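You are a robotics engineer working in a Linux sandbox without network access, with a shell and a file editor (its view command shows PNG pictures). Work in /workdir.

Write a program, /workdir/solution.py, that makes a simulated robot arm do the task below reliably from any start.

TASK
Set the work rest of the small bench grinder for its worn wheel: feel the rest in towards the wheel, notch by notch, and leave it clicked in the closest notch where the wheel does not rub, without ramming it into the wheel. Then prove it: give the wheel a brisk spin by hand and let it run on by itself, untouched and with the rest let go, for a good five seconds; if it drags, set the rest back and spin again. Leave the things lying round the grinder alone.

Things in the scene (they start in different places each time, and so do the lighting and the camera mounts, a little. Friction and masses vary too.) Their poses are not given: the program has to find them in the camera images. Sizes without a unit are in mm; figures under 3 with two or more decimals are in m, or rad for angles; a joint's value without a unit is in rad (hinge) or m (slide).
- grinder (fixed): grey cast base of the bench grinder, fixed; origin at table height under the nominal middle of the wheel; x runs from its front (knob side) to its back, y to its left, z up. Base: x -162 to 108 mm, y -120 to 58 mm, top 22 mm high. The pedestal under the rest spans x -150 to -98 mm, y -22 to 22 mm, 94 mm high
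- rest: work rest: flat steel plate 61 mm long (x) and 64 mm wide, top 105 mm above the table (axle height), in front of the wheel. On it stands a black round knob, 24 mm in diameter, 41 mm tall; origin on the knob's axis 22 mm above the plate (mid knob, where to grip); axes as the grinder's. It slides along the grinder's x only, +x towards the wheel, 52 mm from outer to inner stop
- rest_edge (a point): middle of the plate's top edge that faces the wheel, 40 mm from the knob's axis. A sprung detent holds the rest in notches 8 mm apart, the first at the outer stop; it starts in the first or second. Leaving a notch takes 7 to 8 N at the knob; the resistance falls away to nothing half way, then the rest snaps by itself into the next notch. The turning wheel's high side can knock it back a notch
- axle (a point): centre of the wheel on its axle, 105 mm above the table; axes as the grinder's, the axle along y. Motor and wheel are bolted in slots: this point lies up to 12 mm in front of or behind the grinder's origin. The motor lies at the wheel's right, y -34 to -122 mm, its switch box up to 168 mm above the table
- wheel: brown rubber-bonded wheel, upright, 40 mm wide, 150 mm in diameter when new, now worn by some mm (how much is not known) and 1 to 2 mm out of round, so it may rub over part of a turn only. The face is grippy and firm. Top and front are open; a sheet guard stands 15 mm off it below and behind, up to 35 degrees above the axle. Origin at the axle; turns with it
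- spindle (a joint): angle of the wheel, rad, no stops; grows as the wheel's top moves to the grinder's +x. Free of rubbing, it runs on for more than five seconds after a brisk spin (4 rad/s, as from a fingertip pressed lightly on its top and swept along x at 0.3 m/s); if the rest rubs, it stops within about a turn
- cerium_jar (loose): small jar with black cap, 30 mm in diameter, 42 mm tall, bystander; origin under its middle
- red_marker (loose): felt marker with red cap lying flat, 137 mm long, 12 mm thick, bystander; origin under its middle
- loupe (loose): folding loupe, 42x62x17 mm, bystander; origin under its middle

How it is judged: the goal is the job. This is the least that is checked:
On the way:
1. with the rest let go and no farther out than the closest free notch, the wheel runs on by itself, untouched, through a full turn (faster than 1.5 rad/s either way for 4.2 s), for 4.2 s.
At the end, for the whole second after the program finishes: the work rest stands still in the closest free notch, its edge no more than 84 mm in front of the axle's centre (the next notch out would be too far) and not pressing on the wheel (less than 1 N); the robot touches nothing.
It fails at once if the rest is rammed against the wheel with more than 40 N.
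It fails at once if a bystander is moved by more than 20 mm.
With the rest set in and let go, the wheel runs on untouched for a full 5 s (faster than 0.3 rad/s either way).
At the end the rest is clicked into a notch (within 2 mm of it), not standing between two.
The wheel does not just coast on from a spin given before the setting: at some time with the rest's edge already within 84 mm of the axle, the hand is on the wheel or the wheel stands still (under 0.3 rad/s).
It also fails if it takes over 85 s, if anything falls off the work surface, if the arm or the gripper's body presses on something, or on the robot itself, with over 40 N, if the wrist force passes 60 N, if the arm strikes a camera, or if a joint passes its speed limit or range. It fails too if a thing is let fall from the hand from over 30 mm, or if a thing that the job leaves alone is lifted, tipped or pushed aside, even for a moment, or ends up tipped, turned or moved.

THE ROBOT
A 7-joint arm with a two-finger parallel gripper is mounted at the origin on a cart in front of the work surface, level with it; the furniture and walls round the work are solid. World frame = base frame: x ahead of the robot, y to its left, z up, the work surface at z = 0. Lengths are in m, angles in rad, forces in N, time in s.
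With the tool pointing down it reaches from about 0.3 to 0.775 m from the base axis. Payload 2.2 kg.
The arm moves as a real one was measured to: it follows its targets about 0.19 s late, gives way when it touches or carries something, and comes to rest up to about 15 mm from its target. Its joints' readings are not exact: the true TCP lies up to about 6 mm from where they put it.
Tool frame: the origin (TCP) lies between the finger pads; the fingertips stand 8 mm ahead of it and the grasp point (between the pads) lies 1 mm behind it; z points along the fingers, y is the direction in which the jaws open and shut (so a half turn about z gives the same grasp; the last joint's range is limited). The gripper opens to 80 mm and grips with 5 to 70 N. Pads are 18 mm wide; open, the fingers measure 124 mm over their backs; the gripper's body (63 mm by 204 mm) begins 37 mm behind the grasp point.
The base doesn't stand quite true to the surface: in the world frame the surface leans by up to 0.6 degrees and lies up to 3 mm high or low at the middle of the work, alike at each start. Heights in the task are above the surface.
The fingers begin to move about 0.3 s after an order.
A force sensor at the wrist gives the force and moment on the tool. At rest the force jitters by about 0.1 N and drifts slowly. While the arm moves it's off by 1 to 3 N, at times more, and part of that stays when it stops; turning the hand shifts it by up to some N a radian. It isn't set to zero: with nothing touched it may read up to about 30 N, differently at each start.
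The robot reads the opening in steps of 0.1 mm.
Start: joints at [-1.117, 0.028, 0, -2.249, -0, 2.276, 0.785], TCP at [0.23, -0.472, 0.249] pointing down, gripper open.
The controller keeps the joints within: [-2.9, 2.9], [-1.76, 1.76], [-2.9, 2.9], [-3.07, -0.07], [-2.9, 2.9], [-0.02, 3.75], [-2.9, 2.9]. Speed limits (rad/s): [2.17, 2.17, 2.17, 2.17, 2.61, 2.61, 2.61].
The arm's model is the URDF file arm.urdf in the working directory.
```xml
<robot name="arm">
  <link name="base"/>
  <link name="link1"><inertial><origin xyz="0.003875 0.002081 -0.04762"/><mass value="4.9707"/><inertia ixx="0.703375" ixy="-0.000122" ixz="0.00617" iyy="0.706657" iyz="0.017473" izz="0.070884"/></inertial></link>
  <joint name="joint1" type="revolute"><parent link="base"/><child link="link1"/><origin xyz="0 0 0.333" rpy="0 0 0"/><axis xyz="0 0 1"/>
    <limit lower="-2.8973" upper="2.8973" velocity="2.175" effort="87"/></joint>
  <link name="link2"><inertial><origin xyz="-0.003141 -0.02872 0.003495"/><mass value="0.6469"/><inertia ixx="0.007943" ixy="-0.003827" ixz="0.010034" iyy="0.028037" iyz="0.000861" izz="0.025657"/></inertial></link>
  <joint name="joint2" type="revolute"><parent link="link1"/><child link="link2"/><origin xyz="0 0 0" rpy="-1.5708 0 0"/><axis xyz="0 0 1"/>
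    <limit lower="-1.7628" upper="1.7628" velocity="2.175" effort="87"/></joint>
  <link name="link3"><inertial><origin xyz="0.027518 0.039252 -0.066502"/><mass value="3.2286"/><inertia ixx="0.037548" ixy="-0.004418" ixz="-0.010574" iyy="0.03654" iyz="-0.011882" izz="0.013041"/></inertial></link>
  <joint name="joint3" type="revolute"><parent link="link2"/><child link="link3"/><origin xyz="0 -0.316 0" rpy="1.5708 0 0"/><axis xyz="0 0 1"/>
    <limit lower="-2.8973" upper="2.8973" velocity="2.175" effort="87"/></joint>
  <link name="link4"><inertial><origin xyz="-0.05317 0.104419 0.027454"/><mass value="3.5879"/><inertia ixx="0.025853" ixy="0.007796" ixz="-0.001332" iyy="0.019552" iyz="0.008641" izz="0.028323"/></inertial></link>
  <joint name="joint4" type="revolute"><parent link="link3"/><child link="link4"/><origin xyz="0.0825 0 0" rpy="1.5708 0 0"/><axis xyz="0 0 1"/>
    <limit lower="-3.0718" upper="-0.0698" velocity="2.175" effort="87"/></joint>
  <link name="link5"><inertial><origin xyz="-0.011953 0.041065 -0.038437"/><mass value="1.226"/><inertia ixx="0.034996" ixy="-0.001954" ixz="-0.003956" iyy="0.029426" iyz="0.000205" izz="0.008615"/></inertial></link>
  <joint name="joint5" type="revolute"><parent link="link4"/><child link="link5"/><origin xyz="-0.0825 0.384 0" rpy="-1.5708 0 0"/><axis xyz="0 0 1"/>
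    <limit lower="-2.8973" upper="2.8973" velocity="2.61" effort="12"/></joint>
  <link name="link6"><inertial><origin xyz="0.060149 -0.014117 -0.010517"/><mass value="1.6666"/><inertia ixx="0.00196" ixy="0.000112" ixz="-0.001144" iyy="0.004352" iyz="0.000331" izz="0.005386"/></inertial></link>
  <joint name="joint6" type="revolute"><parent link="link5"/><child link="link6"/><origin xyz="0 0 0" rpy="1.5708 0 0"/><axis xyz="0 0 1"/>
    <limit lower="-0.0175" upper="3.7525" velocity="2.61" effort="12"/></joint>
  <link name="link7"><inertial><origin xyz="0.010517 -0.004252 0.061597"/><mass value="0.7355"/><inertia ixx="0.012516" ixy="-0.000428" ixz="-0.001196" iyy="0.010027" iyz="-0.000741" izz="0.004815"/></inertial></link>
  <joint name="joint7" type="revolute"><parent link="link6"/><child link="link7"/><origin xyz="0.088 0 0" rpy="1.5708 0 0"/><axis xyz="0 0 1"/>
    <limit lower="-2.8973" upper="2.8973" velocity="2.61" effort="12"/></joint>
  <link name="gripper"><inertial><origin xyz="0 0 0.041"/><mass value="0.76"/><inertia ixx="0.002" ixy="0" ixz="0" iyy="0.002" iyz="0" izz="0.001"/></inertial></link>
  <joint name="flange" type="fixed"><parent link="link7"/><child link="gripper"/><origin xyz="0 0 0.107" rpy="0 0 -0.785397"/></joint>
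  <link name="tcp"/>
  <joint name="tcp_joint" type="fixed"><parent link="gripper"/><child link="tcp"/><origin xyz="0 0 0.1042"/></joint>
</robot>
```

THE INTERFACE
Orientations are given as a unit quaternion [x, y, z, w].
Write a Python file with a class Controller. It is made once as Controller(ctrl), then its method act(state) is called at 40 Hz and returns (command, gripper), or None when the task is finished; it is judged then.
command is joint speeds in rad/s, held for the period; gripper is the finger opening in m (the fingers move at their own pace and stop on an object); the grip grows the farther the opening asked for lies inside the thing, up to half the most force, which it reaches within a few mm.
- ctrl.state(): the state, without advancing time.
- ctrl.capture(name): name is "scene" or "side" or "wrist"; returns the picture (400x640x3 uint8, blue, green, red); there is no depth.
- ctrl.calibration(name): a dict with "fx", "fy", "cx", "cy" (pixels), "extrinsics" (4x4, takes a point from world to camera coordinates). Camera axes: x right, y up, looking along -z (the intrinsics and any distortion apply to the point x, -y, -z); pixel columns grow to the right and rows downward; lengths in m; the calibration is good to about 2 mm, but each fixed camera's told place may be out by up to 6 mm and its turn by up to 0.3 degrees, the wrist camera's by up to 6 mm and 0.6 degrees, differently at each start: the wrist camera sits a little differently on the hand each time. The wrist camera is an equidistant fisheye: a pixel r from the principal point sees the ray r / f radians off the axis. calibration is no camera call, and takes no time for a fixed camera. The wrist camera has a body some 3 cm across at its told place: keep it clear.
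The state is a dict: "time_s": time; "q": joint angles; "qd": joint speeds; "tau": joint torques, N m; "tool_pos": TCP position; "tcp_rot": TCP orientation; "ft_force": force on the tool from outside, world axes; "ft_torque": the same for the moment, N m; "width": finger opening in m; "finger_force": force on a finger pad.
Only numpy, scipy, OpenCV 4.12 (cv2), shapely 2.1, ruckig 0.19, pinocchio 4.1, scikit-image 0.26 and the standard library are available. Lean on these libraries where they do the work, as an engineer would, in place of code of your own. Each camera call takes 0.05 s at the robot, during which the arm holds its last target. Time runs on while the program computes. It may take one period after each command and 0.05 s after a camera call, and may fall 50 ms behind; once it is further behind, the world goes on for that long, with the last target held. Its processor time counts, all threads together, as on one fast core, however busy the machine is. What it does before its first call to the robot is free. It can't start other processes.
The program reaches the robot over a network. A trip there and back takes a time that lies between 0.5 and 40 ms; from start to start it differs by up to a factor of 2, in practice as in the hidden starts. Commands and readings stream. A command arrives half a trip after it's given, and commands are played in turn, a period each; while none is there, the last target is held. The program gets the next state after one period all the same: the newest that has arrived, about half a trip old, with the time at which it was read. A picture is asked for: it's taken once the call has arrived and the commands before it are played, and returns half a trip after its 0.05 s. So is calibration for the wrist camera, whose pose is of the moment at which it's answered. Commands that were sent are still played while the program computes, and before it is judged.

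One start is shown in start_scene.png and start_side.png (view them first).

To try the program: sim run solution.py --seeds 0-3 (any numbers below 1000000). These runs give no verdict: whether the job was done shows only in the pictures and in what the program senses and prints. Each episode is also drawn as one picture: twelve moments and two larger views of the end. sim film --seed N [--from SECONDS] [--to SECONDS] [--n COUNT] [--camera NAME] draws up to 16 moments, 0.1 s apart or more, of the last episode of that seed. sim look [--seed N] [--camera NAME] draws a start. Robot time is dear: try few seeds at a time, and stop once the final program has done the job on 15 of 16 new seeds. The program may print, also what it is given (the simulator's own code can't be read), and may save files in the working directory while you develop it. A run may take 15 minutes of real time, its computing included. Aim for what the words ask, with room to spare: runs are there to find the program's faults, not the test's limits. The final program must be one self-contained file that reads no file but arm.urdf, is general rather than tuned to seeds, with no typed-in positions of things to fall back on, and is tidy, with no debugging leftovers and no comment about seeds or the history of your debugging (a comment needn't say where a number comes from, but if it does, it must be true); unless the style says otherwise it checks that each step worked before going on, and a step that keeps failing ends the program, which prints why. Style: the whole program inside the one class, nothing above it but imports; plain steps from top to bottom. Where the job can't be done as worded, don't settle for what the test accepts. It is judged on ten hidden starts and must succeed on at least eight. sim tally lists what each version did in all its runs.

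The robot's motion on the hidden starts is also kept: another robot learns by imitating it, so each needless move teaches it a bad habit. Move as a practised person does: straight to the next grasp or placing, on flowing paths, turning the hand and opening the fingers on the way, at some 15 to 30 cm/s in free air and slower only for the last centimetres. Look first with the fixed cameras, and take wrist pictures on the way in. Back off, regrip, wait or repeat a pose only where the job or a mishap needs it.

View /workdir/start_scene.png

View /workdir/start_side.png

```bash
cd /workdir; ls -la; sim --help; sim run --help; sim look --help; sim film --help; nproc; python -V
```

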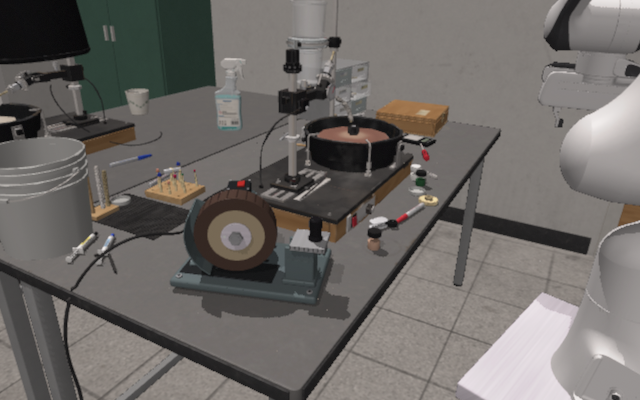

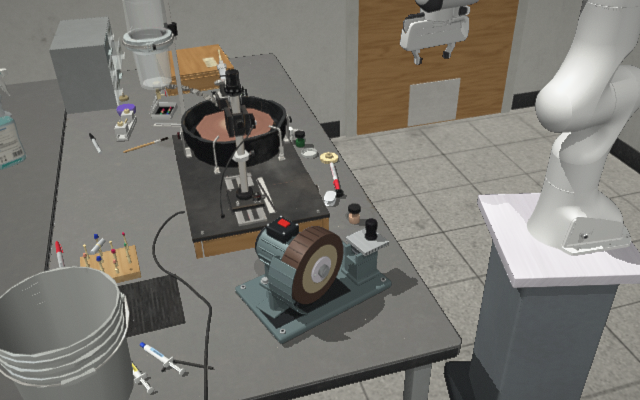

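```text
total 676
drwxr-xr-x  3 agent agent   4096 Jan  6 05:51 .
drwxr-xr-x 23 root  root    4096 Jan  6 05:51 ..
-rw-r--r--  1 agent agent   3571 Jan  1  1970 arm.urdf
drwxr-xr-x  2 agent agent   4096 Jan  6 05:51 pics
-rw-r--r--  1 agent agent 304546 Jan  1  1970 start_scene.png
-rw-r--r--  1 agent agent 365375 Jan  1  1970 start_side.png
usage: sim [-h] {run,look,film,tally} ...

positional arguments:
  {run,look,film,tally}

options:
  -h, --help            show this help message and exit
usage: sim run [-h] [--seeds SEEDS] [--film] program

positional arguments:
  program

options:
  -h, --help     show this help message and exit
  --seeds SEEDS
  --film
usage: sim look [-h] [--seed SEED] [--camera CAMERA]

options:
  -h, --help       show this help message and exit
  --seed SEED
  --camera CAMERA
usage: sim film [-h] [--seed SEED] [--from START] [--to STOP] [--n N]
                [--camera CAMERA]

options:
  -h, --help       show this help message and exit
  --seed SEED
  --from START
  --to STOP
  --n N
  --camera CAMERA
4
Python 3.13.15
```

```bash
cd /workdir; for s in 1 2 3; do sim look --seed $s; done; sim look --seed 1 --camera wrist; ls pics; sim tally
```

```text
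picture: /workdir/pics/look_1.png
picture: /workdir/pics/look_2.png
picture: /workdir/pics/look_3.png
picture: /workdir/pics/look_4.png
look_1.png
look_2.png
look_3.png
look_4.png
no runs yet
```

View /workdir/pics/look_1.png

View /workdir/pics/look_2.png

View /workdir/pics/look_3.png

View /workdir/pics/look_4.png

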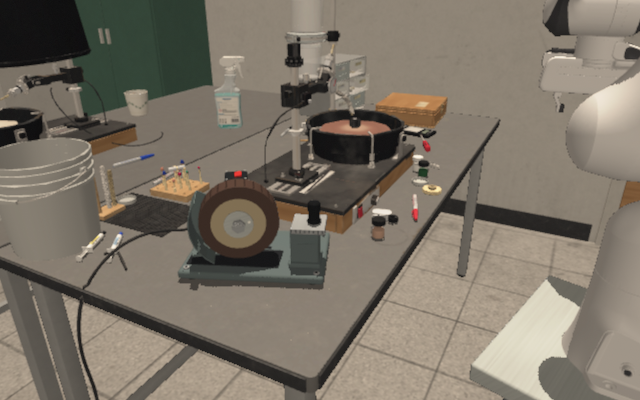

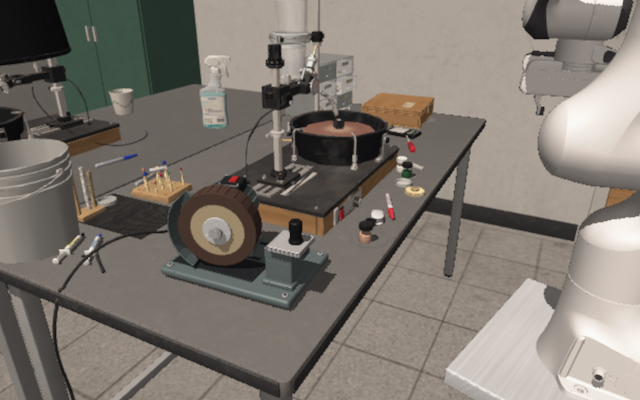

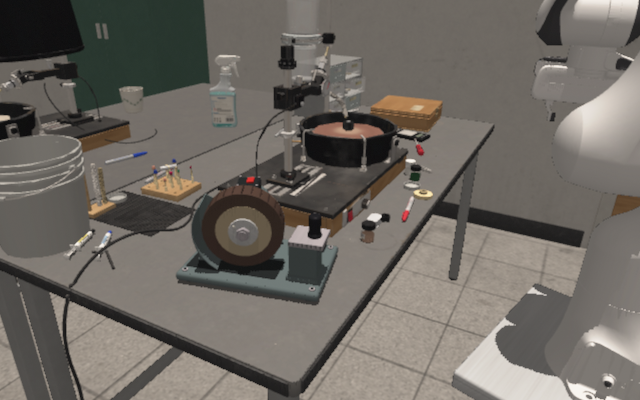

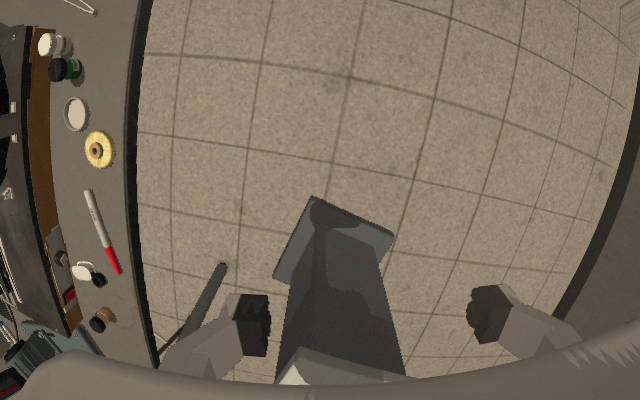

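```bash
cd /workdir; mkdir -p data dev; cat > dev/grab.py <<'E'
import numpy as np, pickle, time, os
class Controller:
    def __init__(s, ctrl):
        d={'state':ctrl.state()}
        for n in ('scene','side','wrist'):
            d[n]=(ctrl.capture(n),ctrl.calibration(n))
        k=len(os.listdir('/workdir/data'))
        pickle.dump(d,open(f'/workdir/data/g{k}.pkl','wb'))
        print(k, d['state'] if k==0 else '', {n:d[n][1] for n in ('scene','side','wrist')} if k==0 else '')
    def act(s,st): return None
E
sim run dev/grab.py --seeds 0-7; ls data
```

```text
seed 0: ran (1.55 s)
  peaks (forces smoothed over 0.04 s; joint_speed as a share of its limit): {'wrist_N': 0.06, 'joint_speed': 0.0}
  printed:
    3  
seed 1: ran (1.52 s)
  peaks (forces smoothed over 0.04 s; joint_speed as a share of its limit): {'wrist_N': 0.06, 'joint_speed': 0.0}
  printed:
    0 {'time_s': 0.0, 'q': array([-1.11709844e+00,  2.98519407e-02,  1.01704200e-04, -2.25094664e+00,
            2.64796456e-06,  2.27607091e+00,  7.85395787e-01]), 'qd': array([-0.00072743, -0.00073541,  0.00138871,  0.00090974,  0.00049052,
            0.00031107,  0.00053429]), 'tau': array([  0.03992236, -29.57223646,   0.17352203,  21.49776745,
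             0.52457301,   2.46733983,   0.16261398]), 'tool_pos': array([ 0.22966198, -0.47085896,  0.24704303]), 'tcp_rot': array([ 0.84804929, -0.52991208, -0.00200331, -0.00125477]), 'ft_force': array([ 0.63024906, -4.29678992, -1.91291064]), 'ft_torque': array([ 0.0113225 , -0.00540733,  0.00085467]), 'finger_force': 0.0, 'width': 0.080456} {'scene': {'fx': 480.0922800860885, 'fy': 480.0922800860885, 'cx': 322.0614355491905, 'cy': 200.00930481797118, 'extrinsics': array([[-0.73717348, -0.67569873, -0.00254499,  0.43507408],
           [ 0.28058956, -0.30953946,  0.90854544, -0.22672182],
           [-0.61469078,  0.66904151,  0.41777829, -0.70722011],
           [ 0.        ,  0.        ,  0.        ,  1.        ]])}, 'side': {'fx': 605.099934655151, 'fy': 605.099934655151, 'cx': 323.497266394955, 'cy': 197.40224871840118, 'extrinsics': array([[-0.99888044,  0.04722429, -0.00278192,  0.52522069],
           [-0.0290478 , -0.56587464,  0.82397944, -0.05861906],
           [ 0.03733763,  0.82313775,  0.56661287, -1.42770528],
           [ 0.        ,  0.        ,  0.        ,  1.        ]])}, 'wrist': {'fx': 309.70691628693146, 'fy': 309.70691628693146, 'cx': 320.2688883741317, 'cy': 199.62764633567846, 'extrinsics': array([[-8.98708371e-01, -4.38546763e-01, -8.62008285e-06,
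             2.37484860e-02],
           [ 4.10724481e-01, -8.41685628e-01, -3.50529176e-01,
            -4.44800932e-01],
           [ 1.53716180e-01, -3.15027046e-01,  9.36551812e-01,
            -5.18889076e-01],
           [ 0.00000000e+00,  0.00000000e+00,  0.00000000e+00,
             1.00000000e+00]])}}
seed 2: ran (1.54 s)
  peaks (forces smoothed over 0.04 s; joint_speed as a share of its limit): {'wrist_N': 0.06, 'joint_speed': 0.0}
  printed:
    2  
seed 3: ran (1.52 s)
  peaks (forces smoothed over 0.04 s; joint_speed as a share of its limit): {'wrist_N': 0.06, 'joint_speed': 0.0}
  printed:
    1  
seed 4: ran (1.56 s)
  peaks (forces smoothed over 0.04 s; joint_speed as a share of its limit): {'wrist_N': 0.06, 'joint_speed': 0.0}
  printed:
    6  
seed 5: ran (1.57 s)
  peaks (forces smoothed over 0.04 s; joint_speed as a share of its limit): {'wrist_N': 0.06, 'joint_speed': 0.0}
  printed:
    4  
seed 6: ran (1.54 s)
  peaks (forces smoothed over 0.04 s; joint_speed as a share of its limit): {'wrist_N': 0.06, 'joint_speed': 0.0}
  printed:
    5  
seed 7: ran (1.56 s)
  peaks (forces smoothed over 0.04 s; joint_speed as a share of its limit): {'wrist_N': 0.06, 'joint_speed': 0.0}
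  printed:
    7  
8 run
g0.pkl
g1.pkl
g2.pkl
g3.pkl
g4.pkl
g5.pkl
g6.pkl
g7.pkl
```

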